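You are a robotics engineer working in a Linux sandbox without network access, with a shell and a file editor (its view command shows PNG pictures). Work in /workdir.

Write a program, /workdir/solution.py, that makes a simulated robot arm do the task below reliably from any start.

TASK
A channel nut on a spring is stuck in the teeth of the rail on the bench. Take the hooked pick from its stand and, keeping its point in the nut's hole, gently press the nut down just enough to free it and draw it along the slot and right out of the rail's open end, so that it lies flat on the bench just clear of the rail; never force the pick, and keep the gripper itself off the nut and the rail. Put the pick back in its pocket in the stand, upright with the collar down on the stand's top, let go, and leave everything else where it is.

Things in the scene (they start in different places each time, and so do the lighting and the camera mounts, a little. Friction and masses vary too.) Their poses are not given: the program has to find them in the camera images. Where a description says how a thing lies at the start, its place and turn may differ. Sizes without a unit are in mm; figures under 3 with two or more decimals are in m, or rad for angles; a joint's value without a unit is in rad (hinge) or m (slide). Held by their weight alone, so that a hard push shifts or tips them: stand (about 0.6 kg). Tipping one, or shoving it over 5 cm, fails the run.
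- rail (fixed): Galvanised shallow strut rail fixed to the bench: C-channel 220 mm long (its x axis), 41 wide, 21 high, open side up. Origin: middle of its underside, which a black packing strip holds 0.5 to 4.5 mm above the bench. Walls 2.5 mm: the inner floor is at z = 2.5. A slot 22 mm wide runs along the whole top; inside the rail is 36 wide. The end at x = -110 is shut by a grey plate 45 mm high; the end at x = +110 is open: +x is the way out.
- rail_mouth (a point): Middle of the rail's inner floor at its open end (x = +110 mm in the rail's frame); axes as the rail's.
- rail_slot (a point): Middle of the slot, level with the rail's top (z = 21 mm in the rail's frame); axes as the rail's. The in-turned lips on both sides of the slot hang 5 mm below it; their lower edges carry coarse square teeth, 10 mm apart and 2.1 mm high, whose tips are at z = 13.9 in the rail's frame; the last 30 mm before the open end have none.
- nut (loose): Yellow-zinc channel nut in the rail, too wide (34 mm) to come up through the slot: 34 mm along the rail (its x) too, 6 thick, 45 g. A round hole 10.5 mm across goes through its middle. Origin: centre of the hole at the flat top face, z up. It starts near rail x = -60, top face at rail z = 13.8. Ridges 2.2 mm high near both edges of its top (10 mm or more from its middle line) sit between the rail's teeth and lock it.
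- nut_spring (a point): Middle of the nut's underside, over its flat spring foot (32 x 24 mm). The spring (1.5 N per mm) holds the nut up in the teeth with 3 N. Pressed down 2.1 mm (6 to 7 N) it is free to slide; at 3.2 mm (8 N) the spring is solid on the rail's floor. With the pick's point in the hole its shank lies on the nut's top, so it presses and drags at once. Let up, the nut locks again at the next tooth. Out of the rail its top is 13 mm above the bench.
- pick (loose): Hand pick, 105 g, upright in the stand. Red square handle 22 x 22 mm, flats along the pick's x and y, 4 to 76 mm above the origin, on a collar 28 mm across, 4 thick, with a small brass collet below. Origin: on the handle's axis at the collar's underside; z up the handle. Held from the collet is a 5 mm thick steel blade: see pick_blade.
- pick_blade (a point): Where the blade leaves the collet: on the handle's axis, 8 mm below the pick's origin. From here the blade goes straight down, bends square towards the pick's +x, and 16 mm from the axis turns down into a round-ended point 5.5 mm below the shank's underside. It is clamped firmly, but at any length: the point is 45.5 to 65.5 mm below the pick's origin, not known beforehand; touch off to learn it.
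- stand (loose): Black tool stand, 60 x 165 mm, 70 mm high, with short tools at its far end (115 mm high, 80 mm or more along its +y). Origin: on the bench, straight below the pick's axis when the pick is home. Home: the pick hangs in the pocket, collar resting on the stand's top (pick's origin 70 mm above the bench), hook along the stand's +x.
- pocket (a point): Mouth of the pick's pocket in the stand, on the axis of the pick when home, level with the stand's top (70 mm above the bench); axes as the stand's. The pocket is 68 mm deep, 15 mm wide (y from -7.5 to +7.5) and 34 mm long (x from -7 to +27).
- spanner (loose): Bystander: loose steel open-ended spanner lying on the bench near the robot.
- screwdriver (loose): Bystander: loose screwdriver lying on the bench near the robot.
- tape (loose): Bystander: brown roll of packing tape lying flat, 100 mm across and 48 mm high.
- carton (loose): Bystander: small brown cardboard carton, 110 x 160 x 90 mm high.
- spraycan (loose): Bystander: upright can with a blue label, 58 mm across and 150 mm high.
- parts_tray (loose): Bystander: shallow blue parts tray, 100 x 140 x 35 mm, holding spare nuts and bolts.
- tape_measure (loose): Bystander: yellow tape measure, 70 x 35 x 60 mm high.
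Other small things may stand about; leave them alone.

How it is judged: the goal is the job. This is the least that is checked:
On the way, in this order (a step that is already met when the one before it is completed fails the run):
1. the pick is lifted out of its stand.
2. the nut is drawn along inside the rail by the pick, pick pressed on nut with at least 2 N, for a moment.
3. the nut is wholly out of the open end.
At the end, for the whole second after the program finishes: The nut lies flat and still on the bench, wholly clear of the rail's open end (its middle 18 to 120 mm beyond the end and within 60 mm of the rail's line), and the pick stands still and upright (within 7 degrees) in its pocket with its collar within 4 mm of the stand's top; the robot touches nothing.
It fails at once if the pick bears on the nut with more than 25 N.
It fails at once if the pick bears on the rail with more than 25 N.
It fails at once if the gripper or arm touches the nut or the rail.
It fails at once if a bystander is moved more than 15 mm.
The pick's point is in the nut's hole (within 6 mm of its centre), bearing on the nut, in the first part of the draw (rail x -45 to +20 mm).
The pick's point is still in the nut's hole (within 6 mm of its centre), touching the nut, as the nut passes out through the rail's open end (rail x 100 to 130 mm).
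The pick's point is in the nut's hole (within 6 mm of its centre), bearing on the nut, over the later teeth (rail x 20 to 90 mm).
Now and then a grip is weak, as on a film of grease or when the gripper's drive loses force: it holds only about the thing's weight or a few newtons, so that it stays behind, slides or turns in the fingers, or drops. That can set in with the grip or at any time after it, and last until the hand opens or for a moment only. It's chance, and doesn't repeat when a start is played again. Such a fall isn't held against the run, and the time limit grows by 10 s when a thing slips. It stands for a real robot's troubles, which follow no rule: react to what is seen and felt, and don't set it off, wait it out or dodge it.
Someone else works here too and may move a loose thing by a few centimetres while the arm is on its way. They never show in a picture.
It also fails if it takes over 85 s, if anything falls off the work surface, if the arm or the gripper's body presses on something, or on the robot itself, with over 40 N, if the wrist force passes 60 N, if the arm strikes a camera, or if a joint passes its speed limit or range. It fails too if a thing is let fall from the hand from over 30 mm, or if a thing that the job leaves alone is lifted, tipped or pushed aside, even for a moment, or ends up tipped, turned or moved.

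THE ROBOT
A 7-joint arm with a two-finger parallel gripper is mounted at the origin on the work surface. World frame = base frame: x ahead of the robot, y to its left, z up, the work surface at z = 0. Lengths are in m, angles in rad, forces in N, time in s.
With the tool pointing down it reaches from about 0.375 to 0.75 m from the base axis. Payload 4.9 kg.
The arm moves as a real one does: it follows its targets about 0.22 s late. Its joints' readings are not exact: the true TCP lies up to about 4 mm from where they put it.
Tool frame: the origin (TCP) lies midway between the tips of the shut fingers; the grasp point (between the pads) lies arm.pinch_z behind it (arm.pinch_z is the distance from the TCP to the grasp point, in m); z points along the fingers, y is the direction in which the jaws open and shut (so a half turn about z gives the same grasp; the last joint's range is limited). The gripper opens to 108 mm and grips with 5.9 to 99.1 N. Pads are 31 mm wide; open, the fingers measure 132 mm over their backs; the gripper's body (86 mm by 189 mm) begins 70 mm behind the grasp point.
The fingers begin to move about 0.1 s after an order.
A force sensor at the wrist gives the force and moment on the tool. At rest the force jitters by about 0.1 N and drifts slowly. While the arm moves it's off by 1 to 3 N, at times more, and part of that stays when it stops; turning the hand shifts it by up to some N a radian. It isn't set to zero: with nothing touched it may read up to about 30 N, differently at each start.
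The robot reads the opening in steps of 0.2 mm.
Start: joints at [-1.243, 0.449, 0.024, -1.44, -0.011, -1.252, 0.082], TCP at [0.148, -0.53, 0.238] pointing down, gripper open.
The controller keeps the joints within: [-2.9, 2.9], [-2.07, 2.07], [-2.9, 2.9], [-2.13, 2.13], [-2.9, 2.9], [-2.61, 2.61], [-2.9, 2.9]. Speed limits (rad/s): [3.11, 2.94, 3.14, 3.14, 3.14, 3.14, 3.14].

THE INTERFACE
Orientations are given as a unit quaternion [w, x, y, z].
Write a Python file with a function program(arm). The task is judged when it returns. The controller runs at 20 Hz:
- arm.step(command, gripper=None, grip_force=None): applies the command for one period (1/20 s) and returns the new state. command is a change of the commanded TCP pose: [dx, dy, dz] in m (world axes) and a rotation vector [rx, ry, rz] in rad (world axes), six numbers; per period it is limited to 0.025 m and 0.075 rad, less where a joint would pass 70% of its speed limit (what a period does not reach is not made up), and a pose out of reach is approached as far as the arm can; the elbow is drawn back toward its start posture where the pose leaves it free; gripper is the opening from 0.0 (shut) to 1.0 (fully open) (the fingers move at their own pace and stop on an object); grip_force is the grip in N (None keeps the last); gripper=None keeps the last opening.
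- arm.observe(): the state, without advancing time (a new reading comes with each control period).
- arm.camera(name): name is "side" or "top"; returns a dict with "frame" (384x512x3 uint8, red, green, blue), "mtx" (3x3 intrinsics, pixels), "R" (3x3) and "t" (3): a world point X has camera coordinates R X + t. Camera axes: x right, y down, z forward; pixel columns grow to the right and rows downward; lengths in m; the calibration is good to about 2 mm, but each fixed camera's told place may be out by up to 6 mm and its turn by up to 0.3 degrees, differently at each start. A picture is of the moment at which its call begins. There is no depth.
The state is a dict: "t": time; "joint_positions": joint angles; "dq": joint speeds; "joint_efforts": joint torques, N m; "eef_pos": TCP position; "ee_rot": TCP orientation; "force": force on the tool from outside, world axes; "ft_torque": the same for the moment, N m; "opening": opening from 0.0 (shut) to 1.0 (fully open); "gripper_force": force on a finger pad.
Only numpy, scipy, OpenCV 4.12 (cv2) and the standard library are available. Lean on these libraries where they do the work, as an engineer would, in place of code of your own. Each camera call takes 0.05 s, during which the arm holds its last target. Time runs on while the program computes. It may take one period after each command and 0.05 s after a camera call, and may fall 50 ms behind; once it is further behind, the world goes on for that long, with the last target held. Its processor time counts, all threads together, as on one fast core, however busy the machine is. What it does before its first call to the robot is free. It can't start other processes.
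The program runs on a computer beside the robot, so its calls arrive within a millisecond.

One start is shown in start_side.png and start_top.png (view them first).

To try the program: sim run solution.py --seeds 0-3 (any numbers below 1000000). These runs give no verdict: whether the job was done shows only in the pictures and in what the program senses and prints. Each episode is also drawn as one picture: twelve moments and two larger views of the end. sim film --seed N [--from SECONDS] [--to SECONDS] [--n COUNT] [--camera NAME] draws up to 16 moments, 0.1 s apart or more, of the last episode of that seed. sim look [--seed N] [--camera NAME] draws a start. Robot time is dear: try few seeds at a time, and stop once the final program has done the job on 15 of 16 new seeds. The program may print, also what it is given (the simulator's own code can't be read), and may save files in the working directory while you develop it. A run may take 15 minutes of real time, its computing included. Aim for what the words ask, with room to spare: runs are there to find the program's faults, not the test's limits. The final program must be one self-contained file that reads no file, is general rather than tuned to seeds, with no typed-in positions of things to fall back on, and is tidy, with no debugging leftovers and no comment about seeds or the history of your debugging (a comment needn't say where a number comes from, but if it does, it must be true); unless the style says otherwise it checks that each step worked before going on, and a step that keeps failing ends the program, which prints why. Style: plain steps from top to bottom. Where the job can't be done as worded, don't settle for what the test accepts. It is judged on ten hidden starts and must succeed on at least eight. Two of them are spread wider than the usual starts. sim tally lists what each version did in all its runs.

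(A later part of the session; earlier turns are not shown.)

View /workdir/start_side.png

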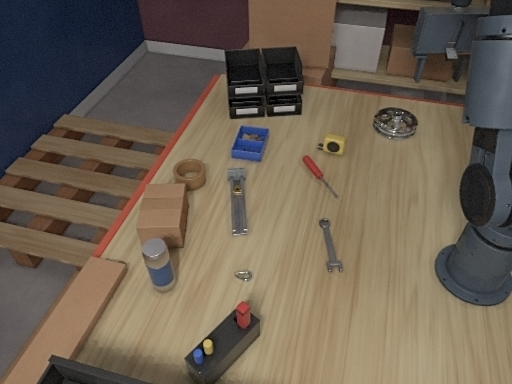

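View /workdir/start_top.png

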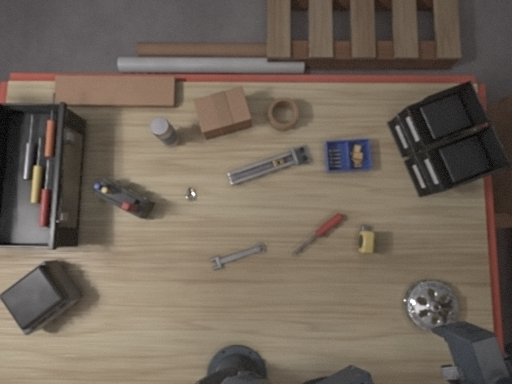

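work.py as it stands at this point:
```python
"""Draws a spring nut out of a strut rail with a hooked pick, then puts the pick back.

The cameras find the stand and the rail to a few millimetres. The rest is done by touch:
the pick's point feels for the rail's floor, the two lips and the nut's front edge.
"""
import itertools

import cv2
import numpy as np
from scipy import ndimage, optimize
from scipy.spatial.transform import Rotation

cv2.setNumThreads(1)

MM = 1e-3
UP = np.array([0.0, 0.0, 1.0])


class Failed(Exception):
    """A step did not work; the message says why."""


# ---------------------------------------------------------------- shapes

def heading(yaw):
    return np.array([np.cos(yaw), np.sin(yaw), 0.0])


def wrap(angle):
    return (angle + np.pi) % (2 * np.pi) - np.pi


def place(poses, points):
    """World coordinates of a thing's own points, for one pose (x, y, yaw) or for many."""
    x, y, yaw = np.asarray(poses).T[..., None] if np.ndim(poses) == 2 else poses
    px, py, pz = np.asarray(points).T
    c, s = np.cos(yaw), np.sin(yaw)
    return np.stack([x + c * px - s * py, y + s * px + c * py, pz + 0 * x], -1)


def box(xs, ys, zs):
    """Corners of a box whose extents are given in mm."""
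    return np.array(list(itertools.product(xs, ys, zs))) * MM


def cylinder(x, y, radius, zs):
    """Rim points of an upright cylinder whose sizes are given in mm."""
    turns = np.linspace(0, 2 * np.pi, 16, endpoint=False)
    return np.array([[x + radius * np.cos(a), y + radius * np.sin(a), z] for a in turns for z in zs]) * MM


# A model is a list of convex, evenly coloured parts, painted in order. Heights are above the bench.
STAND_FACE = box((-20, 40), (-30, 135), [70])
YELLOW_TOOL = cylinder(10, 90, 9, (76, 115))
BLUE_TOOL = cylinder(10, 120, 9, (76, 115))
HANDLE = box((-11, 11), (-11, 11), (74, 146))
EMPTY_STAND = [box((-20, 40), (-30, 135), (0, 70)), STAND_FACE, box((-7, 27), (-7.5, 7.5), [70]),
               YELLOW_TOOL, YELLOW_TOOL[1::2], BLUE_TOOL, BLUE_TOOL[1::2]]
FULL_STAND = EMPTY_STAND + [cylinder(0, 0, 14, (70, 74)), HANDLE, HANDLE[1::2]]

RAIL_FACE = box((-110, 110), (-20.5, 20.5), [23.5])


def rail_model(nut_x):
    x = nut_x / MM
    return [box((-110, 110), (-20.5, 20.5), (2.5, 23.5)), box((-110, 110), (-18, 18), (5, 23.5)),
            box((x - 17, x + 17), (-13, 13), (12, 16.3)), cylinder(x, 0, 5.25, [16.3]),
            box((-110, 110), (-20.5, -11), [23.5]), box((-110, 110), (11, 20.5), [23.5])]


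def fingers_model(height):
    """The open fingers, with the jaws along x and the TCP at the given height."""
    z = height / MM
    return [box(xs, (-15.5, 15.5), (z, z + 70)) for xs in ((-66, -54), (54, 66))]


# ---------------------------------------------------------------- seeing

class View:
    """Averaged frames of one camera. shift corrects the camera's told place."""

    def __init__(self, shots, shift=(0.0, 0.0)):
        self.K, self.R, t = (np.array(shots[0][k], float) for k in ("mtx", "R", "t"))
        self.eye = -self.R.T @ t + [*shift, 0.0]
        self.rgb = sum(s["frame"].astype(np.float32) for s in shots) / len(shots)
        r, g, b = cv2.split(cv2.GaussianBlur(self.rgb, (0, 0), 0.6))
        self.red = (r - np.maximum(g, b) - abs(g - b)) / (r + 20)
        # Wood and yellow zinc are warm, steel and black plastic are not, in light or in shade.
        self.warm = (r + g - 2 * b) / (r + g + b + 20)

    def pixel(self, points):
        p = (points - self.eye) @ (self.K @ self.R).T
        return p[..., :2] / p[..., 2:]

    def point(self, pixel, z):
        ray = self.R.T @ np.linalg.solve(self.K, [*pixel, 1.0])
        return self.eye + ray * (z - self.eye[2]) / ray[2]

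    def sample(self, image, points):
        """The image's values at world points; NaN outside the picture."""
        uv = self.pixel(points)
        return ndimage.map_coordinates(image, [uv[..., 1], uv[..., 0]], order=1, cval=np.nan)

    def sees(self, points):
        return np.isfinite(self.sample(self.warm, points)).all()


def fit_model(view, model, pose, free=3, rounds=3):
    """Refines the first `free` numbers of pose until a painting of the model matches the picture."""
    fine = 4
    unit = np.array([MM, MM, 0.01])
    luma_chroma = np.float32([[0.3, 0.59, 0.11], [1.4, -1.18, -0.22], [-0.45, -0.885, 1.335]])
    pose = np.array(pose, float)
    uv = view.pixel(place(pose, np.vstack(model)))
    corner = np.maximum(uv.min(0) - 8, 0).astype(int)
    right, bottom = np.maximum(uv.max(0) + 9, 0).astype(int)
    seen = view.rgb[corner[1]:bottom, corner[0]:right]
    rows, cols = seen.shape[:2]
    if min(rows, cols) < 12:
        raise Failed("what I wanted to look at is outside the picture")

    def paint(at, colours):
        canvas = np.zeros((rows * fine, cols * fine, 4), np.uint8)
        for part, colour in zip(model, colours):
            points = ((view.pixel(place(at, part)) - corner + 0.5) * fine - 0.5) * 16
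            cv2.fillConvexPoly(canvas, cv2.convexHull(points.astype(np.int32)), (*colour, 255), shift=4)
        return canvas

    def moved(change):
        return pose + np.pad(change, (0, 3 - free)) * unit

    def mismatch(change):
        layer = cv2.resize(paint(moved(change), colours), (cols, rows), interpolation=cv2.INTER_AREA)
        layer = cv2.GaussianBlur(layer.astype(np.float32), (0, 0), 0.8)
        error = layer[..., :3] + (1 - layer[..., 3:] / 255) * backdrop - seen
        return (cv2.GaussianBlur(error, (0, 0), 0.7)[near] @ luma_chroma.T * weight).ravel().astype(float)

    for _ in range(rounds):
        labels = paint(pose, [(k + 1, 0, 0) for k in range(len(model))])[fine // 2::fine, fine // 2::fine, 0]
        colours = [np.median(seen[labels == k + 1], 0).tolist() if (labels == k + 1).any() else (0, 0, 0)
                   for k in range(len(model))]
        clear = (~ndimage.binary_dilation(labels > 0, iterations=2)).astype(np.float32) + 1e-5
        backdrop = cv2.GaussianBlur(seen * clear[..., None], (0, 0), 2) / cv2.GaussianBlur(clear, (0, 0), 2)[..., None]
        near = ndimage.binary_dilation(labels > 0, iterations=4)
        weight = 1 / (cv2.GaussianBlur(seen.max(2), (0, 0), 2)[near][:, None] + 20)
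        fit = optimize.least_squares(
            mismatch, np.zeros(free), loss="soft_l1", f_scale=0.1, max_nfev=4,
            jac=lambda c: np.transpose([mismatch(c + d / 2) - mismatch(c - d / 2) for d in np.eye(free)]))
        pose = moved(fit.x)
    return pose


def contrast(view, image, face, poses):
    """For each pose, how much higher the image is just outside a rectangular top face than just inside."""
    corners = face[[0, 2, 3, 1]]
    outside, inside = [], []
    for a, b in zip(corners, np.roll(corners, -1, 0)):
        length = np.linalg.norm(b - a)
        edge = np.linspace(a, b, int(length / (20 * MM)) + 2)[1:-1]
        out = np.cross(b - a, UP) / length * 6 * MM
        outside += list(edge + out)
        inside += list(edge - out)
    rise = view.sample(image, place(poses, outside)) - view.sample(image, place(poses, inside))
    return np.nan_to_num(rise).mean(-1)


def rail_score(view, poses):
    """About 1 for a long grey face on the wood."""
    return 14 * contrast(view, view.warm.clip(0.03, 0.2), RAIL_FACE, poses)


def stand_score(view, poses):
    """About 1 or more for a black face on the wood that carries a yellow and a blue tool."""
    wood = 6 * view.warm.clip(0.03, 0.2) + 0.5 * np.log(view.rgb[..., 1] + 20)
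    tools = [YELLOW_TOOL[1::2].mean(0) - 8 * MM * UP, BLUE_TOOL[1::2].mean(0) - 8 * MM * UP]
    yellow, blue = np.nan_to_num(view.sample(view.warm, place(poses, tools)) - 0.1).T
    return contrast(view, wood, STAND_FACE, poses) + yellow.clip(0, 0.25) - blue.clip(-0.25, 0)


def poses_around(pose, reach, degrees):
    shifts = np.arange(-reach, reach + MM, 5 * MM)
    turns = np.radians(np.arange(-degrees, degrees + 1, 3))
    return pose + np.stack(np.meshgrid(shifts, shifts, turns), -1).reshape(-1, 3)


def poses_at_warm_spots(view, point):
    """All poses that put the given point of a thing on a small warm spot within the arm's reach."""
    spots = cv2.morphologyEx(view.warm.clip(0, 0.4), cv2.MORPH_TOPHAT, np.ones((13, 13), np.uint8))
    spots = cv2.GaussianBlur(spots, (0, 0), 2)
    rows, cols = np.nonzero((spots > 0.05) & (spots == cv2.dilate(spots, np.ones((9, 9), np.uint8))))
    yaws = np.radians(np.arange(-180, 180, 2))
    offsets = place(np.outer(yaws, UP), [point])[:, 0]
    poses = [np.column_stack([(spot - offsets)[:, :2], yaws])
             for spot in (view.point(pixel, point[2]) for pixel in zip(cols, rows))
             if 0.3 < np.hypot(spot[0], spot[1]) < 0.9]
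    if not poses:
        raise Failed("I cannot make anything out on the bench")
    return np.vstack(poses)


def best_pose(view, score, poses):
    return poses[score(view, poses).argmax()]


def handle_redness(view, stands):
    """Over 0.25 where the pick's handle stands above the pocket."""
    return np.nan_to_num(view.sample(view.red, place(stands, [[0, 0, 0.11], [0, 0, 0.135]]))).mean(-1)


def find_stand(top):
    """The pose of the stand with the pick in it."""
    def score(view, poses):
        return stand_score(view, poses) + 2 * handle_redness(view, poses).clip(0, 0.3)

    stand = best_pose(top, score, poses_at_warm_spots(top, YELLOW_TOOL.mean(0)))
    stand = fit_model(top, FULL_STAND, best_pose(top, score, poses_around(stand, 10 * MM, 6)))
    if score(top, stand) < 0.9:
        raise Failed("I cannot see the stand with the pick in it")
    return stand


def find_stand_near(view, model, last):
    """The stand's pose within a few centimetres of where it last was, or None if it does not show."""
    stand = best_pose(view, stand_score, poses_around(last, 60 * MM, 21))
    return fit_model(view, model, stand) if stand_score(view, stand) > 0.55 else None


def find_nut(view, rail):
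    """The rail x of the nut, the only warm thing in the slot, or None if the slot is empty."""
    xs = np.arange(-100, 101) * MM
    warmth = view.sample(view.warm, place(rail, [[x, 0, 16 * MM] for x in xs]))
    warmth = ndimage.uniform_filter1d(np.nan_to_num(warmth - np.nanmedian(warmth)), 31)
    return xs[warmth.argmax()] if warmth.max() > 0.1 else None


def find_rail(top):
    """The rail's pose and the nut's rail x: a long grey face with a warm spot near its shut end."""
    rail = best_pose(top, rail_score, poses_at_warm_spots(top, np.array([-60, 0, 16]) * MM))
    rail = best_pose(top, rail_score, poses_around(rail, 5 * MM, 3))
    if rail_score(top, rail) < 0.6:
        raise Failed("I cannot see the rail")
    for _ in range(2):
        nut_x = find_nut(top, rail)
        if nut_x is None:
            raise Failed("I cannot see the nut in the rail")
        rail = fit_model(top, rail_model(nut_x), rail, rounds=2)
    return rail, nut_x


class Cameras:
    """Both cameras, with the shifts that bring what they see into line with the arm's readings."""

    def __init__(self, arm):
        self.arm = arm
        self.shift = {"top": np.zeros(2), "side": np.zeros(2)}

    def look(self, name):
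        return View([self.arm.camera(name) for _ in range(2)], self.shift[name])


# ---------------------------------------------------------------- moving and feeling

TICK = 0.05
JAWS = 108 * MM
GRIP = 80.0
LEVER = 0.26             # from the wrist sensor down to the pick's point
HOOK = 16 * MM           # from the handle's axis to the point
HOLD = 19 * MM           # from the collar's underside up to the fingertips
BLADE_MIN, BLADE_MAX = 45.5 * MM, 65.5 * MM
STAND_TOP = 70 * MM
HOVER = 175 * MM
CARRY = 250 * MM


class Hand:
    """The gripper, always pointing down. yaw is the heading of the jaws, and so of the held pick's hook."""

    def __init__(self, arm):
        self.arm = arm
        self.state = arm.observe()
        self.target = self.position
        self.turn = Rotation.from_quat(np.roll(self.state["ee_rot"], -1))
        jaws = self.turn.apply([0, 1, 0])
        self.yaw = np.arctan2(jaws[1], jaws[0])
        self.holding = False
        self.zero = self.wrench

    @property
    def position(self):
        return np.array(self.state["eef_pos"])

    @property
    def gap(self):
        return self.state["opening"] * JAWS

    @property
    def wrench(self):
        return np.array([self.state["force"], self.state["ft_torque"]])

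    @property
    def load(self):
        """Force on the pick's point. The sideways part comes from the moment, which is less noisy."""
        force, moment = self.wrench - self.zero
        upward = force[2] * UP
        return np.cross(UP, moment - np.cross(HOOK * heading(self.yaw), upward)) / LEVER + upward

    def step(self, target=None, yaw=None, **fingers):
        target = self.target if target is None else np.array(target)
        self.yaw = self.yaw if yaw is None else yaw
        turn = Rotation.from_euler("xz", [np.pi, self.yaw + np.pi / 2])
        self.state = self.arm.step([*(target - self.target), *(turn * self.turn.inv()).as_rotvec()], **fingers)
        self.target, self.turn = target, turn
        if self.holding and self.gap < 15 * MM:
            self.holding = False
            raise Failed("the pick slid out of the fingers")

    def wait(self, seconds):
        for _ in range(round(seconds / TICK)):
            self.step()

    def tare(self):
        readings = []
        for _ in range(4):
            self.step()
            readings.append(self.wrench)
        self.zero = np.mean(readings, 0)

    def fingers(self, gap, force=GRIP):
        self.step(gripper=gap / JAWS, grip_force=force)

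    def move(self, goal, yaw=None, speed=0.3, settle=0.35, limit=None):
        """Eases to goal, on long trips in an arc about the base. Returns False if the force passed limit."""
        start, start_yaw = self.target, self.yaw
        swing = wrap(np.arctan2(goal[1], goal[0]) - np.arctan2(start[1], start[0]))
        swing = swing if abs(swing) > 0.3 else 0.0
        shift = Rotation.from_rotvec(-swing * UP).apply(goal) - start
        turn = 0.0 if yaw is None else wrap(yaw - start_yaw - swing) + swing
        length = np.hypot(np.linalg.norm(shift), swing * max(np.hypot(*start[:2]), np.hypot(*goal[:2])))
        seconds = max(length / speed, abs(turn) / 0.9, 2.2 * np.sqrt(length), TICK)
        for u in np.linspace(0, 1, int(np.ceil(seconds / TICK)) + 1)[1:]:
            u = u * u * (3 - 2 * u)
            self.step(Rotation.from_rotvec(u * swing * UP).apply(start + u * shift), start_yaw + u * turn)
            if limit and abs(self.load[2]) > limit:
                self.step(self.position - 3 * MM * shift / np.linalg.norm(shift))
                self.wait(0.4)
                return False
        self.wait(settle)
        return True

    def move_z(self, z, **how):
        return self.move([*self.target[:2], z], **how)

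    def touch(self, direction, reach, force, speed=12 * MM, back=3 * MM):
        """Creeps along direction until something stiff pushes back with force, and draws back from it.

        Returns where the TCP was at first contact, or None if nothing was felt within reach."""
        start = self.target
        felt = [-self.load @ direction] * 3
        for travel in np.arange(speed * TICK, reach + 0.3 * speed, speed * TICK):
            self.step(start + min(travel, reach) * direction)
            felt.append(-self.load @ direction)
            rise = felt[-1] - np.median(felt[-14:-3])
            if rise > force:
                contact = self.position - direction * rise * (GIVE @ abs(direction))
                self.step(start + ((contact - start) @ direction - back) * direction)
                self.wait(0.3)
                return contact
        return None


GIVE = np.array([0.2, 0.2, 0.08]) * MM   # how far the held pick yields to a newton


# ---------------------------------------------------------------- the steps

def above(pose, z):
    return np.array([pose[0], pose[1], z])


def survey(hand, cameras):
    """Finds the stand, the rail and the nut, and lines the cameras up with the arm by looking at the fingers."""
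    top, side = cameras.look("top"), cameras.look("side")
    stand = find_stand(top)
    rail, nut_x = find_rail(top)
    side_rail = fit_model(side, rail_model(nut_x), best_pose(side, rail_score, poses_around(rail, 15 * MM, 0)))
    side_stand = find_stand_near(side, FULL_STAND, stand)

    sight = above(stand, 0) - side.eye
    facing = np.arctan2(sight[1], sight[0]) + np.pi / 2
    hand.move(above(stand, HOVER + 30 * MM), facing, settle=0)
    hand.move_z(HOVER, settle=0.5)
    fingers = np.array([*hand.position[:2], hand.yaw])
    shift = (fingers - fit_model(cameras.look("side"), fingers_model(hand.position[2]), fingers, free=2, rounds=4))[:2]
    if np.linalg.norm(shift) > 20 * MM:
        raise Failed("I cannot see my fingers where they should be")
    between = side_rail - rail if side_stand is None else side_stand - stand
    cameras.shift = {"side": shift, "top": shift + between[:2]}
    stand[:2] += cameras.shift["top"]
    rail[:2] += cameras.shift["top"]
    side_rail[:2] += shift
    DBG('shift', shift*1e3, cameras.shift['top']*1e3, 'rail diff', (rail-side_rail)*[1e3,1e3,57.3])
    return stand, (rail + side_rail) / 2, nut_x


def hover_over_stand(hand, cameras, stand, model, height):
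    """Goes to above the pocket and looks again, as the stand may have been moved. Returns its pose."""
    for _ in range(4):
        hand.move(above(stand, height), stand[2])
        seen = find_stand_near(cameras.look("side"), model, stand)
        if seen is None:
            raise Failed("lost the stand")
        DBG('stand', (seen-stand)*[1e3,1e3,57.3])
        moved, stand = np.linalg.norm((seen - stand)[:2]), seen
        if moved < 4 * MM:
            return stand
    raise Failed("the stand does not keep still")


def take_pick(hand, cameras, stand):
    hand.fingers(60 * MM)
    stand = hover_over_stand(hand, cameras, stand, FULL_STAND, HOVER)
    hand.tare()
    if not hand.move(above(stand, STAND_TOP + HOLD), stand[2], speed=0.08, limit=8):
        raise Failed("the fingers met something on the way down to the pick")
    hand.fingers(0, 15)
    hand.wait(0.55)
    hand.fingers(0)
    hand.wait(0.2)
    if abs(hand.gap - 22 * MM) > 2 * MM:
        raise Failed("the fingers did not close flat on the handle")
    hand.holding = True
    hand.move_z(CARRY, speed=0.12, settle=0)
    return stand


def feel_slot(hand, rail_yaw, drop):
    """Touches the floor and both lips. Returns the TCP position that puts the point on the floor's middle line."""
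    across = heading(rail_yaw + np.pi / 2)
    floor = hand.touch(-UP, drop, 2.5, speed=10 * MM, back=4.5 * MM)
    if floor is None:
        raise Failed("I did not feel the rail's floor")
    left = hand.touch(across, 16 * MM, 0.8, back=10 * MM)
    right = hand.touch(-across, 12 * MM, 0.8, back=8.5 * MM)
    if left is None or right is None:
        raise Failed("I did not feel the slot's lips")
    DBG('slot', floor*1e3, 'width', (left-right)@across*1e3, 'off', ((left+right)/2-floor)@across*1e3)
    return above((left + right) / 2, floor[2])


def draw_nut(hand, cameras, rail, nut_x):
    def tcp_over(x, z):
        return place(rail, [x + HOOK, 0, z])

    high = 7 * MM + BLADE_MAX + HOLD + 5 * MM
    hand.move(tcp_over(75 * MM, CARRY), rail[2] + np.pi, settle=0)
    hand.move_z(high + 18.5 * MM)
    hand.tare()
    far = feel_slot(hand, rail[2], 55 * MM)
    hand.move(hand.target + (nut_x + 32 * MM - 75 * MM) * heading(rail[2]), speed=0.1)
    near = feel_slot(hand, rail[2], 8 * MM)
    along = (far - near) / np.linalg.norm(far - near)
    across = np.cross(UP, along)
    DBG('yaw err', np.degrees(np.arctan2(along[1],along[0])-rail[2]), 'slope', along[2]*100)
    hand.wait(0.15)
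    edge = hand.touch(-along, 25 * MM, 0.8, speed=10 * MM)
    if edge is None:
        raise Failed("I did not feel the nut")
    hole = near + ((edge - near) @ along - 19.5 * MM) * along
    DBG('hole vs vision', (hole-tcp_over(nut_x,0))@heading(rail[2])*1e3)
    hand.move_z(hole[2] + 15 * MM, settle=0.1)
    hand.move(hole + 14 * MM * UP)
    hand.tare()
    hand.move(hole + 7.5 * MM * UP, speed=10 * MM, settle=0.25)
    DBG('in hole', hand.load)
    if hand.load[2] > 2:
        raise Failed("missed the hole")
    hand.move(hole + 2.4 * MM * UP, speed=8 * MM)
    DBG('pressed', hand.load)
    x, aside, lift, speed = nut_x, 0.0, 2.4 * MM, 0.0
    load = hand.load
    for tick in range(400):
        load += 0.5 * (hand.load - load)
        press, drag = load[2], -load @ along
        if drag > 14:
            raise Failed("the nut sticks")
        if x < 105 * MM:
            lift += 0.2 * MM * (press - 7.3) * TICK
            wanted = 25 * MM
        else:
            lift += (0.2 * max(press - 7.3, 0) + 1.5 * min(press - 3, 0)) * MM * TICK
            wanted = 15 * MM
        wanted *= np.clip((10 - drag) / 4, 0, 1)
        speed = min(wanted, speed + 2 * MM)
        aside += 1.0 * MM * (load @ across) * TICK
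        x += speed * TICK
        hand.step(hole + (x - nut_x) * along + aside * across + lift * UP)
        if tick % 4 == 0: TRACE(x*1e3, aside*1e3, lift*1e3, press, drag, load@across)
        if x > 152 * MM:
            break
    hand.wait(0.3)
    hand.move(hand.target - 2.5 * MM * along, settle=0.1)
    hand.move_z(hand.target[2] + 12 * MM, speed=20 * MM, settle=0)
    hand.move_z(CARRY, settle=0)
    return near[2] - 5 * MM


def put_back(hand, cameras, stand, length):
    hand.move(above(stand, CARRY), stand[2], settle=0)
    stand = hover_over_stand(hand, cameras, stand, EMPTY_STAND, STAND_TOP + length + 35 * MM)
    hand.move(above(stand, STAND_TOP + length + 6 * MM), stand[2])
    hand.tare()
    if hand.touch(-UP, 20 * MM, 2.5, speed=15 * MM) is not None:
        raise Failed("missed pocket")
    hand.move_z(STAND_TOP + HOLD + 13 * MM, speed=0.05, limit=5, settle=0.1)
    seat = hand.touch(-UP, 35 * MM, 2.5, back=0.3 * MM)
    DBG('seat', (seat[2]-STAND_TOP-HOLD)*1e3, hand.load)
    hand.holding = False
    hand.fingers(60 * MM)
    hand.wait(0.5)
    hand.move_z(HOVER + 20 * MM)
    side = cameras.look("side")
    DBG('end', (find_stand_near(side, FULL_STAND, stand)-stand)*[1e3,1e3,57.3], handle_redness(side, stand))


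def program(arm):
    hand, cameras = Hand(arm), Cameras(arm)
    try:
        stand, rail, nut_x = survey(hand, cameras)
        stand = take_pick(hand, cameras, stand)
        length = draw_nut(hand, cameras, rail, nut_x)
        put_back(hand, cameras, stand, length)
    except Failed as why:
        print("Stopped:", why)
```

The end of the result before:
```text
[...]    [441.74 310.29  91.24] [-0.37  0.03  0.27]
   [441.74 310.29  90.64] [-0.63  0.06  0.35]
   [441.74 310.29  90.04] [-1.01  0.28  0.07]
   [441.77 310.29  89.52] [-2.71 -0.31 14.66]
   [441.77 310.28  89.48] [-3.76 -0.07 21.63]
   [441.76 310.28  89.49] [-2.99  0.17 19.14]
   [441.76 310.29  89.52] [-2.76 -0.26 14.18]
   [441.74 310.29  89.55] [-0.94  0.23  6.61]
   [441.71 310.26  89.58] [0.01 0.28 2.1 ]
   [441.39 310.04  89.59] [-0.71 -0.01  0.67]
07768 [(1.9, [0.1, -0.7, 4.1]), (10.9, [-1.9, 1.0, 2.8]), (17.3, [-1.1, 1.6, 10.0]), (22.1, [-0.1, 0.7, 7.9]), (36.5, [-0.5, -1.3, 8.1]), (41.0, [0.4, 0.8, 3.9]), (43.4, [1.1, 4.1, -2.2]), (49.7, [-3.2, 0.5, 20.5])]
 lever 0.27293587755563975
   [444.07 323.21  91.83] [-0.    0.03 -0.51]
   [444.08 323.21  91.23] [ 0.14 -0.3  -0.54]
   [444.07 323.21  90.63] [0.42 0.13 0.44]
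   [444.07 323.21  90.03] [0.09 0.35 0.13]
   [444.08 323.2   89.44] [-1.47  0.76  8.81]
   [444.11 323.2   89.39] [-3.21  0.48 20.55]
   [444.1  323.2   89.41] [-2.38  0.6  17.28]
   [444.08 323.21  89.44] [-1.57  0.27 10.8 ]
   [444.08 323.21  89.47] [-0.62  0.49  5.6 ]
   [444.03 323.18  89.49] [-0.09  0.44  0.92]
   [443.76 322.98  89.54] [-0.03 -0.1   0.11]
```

```bash
cd /workdir; python3 - <<'E'
s=open('work.py').read()
a=s.index('    hand.move(tcp_over(75 * MM, CARRY)');b=s.index('    hand.wait(0.15)\n    edge')
s=s[:a]+'''    hand.move(tcp_over(nut_x + 38 * MM, CARRY), rail[2] + np.pi, settle=0)
    hand.move_z(HOVER)
    cameras.look("side")
    hand.move_z(high + 18.5 * MM)
    hand.tare()
    near = feel_slot(hand, rail[2], 70 * MM)
    along = heading(rail[2])
    across = np.cross(UP, along)
'''+s[b:]
s=s.replace("hand.touch(-along, 25 * MM","hand.touch(-along, 35 * MM")
s=s.replace("wanted = 25 * MM","wanted = 30 * MM").replace("min(press - 3, 0)) * MM * TICK\n            wanted = 15 * MM","min(press - 4.5, 0)) * MM * TICK\n            wanted = np.clip(4 * press, 5, 15) * MM")
s=s.replace("    seat = hand.touch(","    hand.fingers(0, 6)\n    seat = hand.touch(")
s=s.replace("    hand.move_z(CARRY, settle=0)\n    return near","    hand.move_z(HOVER)\n    cameras.look('side')\n    hand.move_z(CARRY, settle=0)\n    return near")
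s=s.replace('''        print("Stopped:", why)''','''        DBG("Stopped:", why); hand.holding=False; hand.wait(1); cameras.look("side"); cameras.look("top")''')
open('work.py','w').write(s)
E
cat work.py wrap.py > dbg.py; sim run dbg.py --seeds 3-10
```

```text
seed 3: ran (49.33 s, 0.62 s of it while the program computed)
  peaks (forces smoothed over 0.04 s; joint_speed as a share of its limit): {'wrist_N': 7.87, 'joint_speed': 0.29}
  printed:
    5.2 shift [0.08 2.91] [0.14 6.06] rail diff [ 1.24 -0.91 -0.29]
    6.3 stand [ 0.13 -2.13 -0.76]
    20.4 slot [ 553.2  -164.83   82.68] width 16.85 off -0.75
    22.8 hole vs vision 2.28
    24.9 in hole [ 0.    0.01 -0.24]
    25.9 pressed [-0.59  0.89  5.98]
    41.1 stand [-0.31  3.2   0.35]
    46.1 seat 0.86 [-0.09 -0.93 -0.87]
    48.0 end [-0.19 -2.63 -0.84] 0.52
    log 05607
    WEAK DRIVE (44.4583, 5.991936922073364) (46.1083, 5.999866649508476) 34
seed 4: ran (49.53 s, 0.62 s of it while the program computed)
  peaks (forces smoothed over 0.04 s; joint_speed as a share of its limit): {'wrist_N': 11.54, 'joint_speed': 0.3}
  printed:
    5.0 shift [1.58 2.58] [3.05 5.85] rail diff [-4.99 -6.5  -1.12]
    6.2 stand [ 0.27 -0.35  1.  ]
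    19.6 slot [578.23 -97.04  86.74] width 16.68 off -7.03
    22.8 hole vs vision -6.14
    24.9 in hole [ 0.04 -0.01 -0.11]
    25.9 pressed [-0.55  1.13  6.26]
    41.4 stand [-0.5   1.35 -0.35]
    46.3 seat 3.04 [ 1.24 -0.   -0.59]
    48.2 end [-1.23 -0.87 -0.6 ] 0.45
    log 05636
    WEAK DRIVE (9.8083, 10.64663752913475) (46.3417, 6.0005684942007065) 91
seed 5: ran (50.63 s, 0.58 s of it while the program computed)
  peaks (forces smoothed over 0.04 s; joint_speed as a share of its limit): {'wrist_N': 10.31, 'joint_speed': 0.34}
  printed:
    5.6 shift [0.2  4.42] [0.18 4.85] rail diff [-1.89 -4.46 -0.79]
    7.3 stand [0.22 0.62 1.05]
    21.6 slot [643.5  -22.3   73.97] width 16.78 off -5.93
    24.5 hole vs vision -3.79
    26.7 in hole [0.08 0.04 0.05]
    27.7 pressed [-0.55  1.16  6.17]
    42.6 stand [-0.86  0.48 -0.36]
    47.5 seat 1.07 [ 0.9  -0.15  0.11]
    49.3 end [-1.55 -0.04 -0.78] 0.47
    log 05767
    WEAK DRIVE (9.325, 0.7538449019193649) (47.4833, 6.000243723392487) 36
seed 6: ran (24.27 s, 0.38 s of it while the program computed)
  peaks (forces smoothed over 0.04 s; joint_speed as a share of its limit): {'wrist_N': 2.19, 'joint_speed': 0.27}
  printed:
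    5.0 shift [ 1.27 -1.09] [4.11 3.88] rail diff [ 0.33 -3.11  0.47]
    6.1 stand [-0.26  0.33 -0.31]
    21.8 Stopped: I did not feel the slot's lips
    log 07899
seed 7: ran (50.21 s, 0.51 s of it while the program computed)
  peaks (forces smoothed over 0.04 s; joint_speed as a share of its limit): {'wrist_N': 11.08, 'joint_speed': 0.32}
  printed:
    5.1 shift [0.18 1.3 ] [3.18 8.45] rail diff [-3.68 -1.2  -0.06]
    6.4 stand [-0.03 -0.05 -0.09]
    20.8 slot [652.09 -81.47  78.24] width 16.65 off -1.47
    23.9 hole vs vision -5.24
    26.1 in hole [-0.05  0.01 -0.09]
    27.1 pressed [-0.7   1.22  5.92]
    42.1 stand [0.31 0.46 0.1 ]
    47.1 seat 1.02 [ 0.19 -0.05 -0.34]
    48.9 end [-0.76 -0.34 -0.34] 0.52
    log 06164
    WEAK DRIVE (45.375, 5.993894264101982) (47.075, 5.999760255217552) 35
seed 8: ran (12.23 s, 0.33 s of it while the program computed)
  peaks (forces smoothed over 0.04 s; joint_speed as a share of its limit): {'wrist_N': 1.88, 'joint_speed': 0.32}
  printed:
    5.2 shift [3.02 9.68] [-1.41  5.05] rail diff [ 0.87 -5.94 -0.37]
    6.4 stand [ 0.01  0.01 -0.01]
    9.7 Stopped: the pick slid out of the fingers
    log 09102
    WEAK DRIVE (9.2833, 11.53683990240097) (9.6333, 10.991828441619873) 8
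seed 9: ran (50.95 s, 0.55 s of it while the program computed)
  peaks (forces smoothed over 0.04 s; joint_speed as a share of its limit): {'wrist_N': 9.74, 'joint_speed': 0.37}
  printed:
    5.0 shift [ 2.2  -8.67] [-4.89 -1.32] rail diff [-0.78 -2.56 -1.24]
    6.4 stand [0.13 0.49 1.3 ]
    21.2 slot [505.79 -72.98  74.33] width 16.74 off -0.29
    24.0 hole vs vision -1.75
    26.2 in hole [ 0.01  0.01 -0.02]
    27.2 pressed [-0.51  0.78  6.2 ]
    42.1 stand [ 5.42 24.37 -0.21]
    43.0 stand [ 0.01  0.01 -0.  ]
    47.8 seat 0.81 [ 0.52 -0.14  0.05]
    49.6 end [-0.19 -0.39  0.02] 0.36
    log 04637
    WEAK DRIVE (46.1833, 5.992924198508263) (47.8333, 6.000303626060486) 34
seed 10: ran (49.28 s, 0.48 s of it while the program computed)
  peaks (forces smoothed over 0.04 s; joint_speed as a share of its limit): {'wrist_N': 10.6, 'joint_speed': 0.31}
  printed:
    4.9 shift [ 2.09 -2.75] [-1.58  3.55] rail diff [-4.89 -5.69 -1.18]
    6.0 stand [ 0.06  0.3  -0.03]
    19.8 slot [492.64 -59.52  82.18] width 16.69 off -5.26
    22.8 hole vs vision -4.25
    24.9 in hole [-0.02 -0.    0.41]
    25.9 pressed [-0.55  0.96  6.5 ]
    41.1 stand [-0.38  0.48 -0.22]
    46.1 seat 1.07 [ 0.96 -0.2  -0.3 ]
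    48.0 end [-1.17  0.13 -0.63] 0.34
    log 08681
    WEAK DRIVE (44.4333, 5.991684794425964) (46.1333, 6.000184267759323) 35
seed 3 drawn, picture: /workdir/pics/film_20_3.png
seed 4 drawn, picture: /workdir/pics/film_20_4.png
seed 5 drawn, picture: /workdir/pics/film_20_5.png
seed 6 drawn, picture: /workdir/pics/film_20_6.png
seed 7 drawn, picture: /workdir/pics/film_20_7.png
seed 8 drawn, picture: /workdir/pics/film_20_8.png
seed 9 drawn, picture: /workdir/pics/film_20_9.png
seed 10 drawn, picture: /workdir/pics/film_20_10.png
8 run
```

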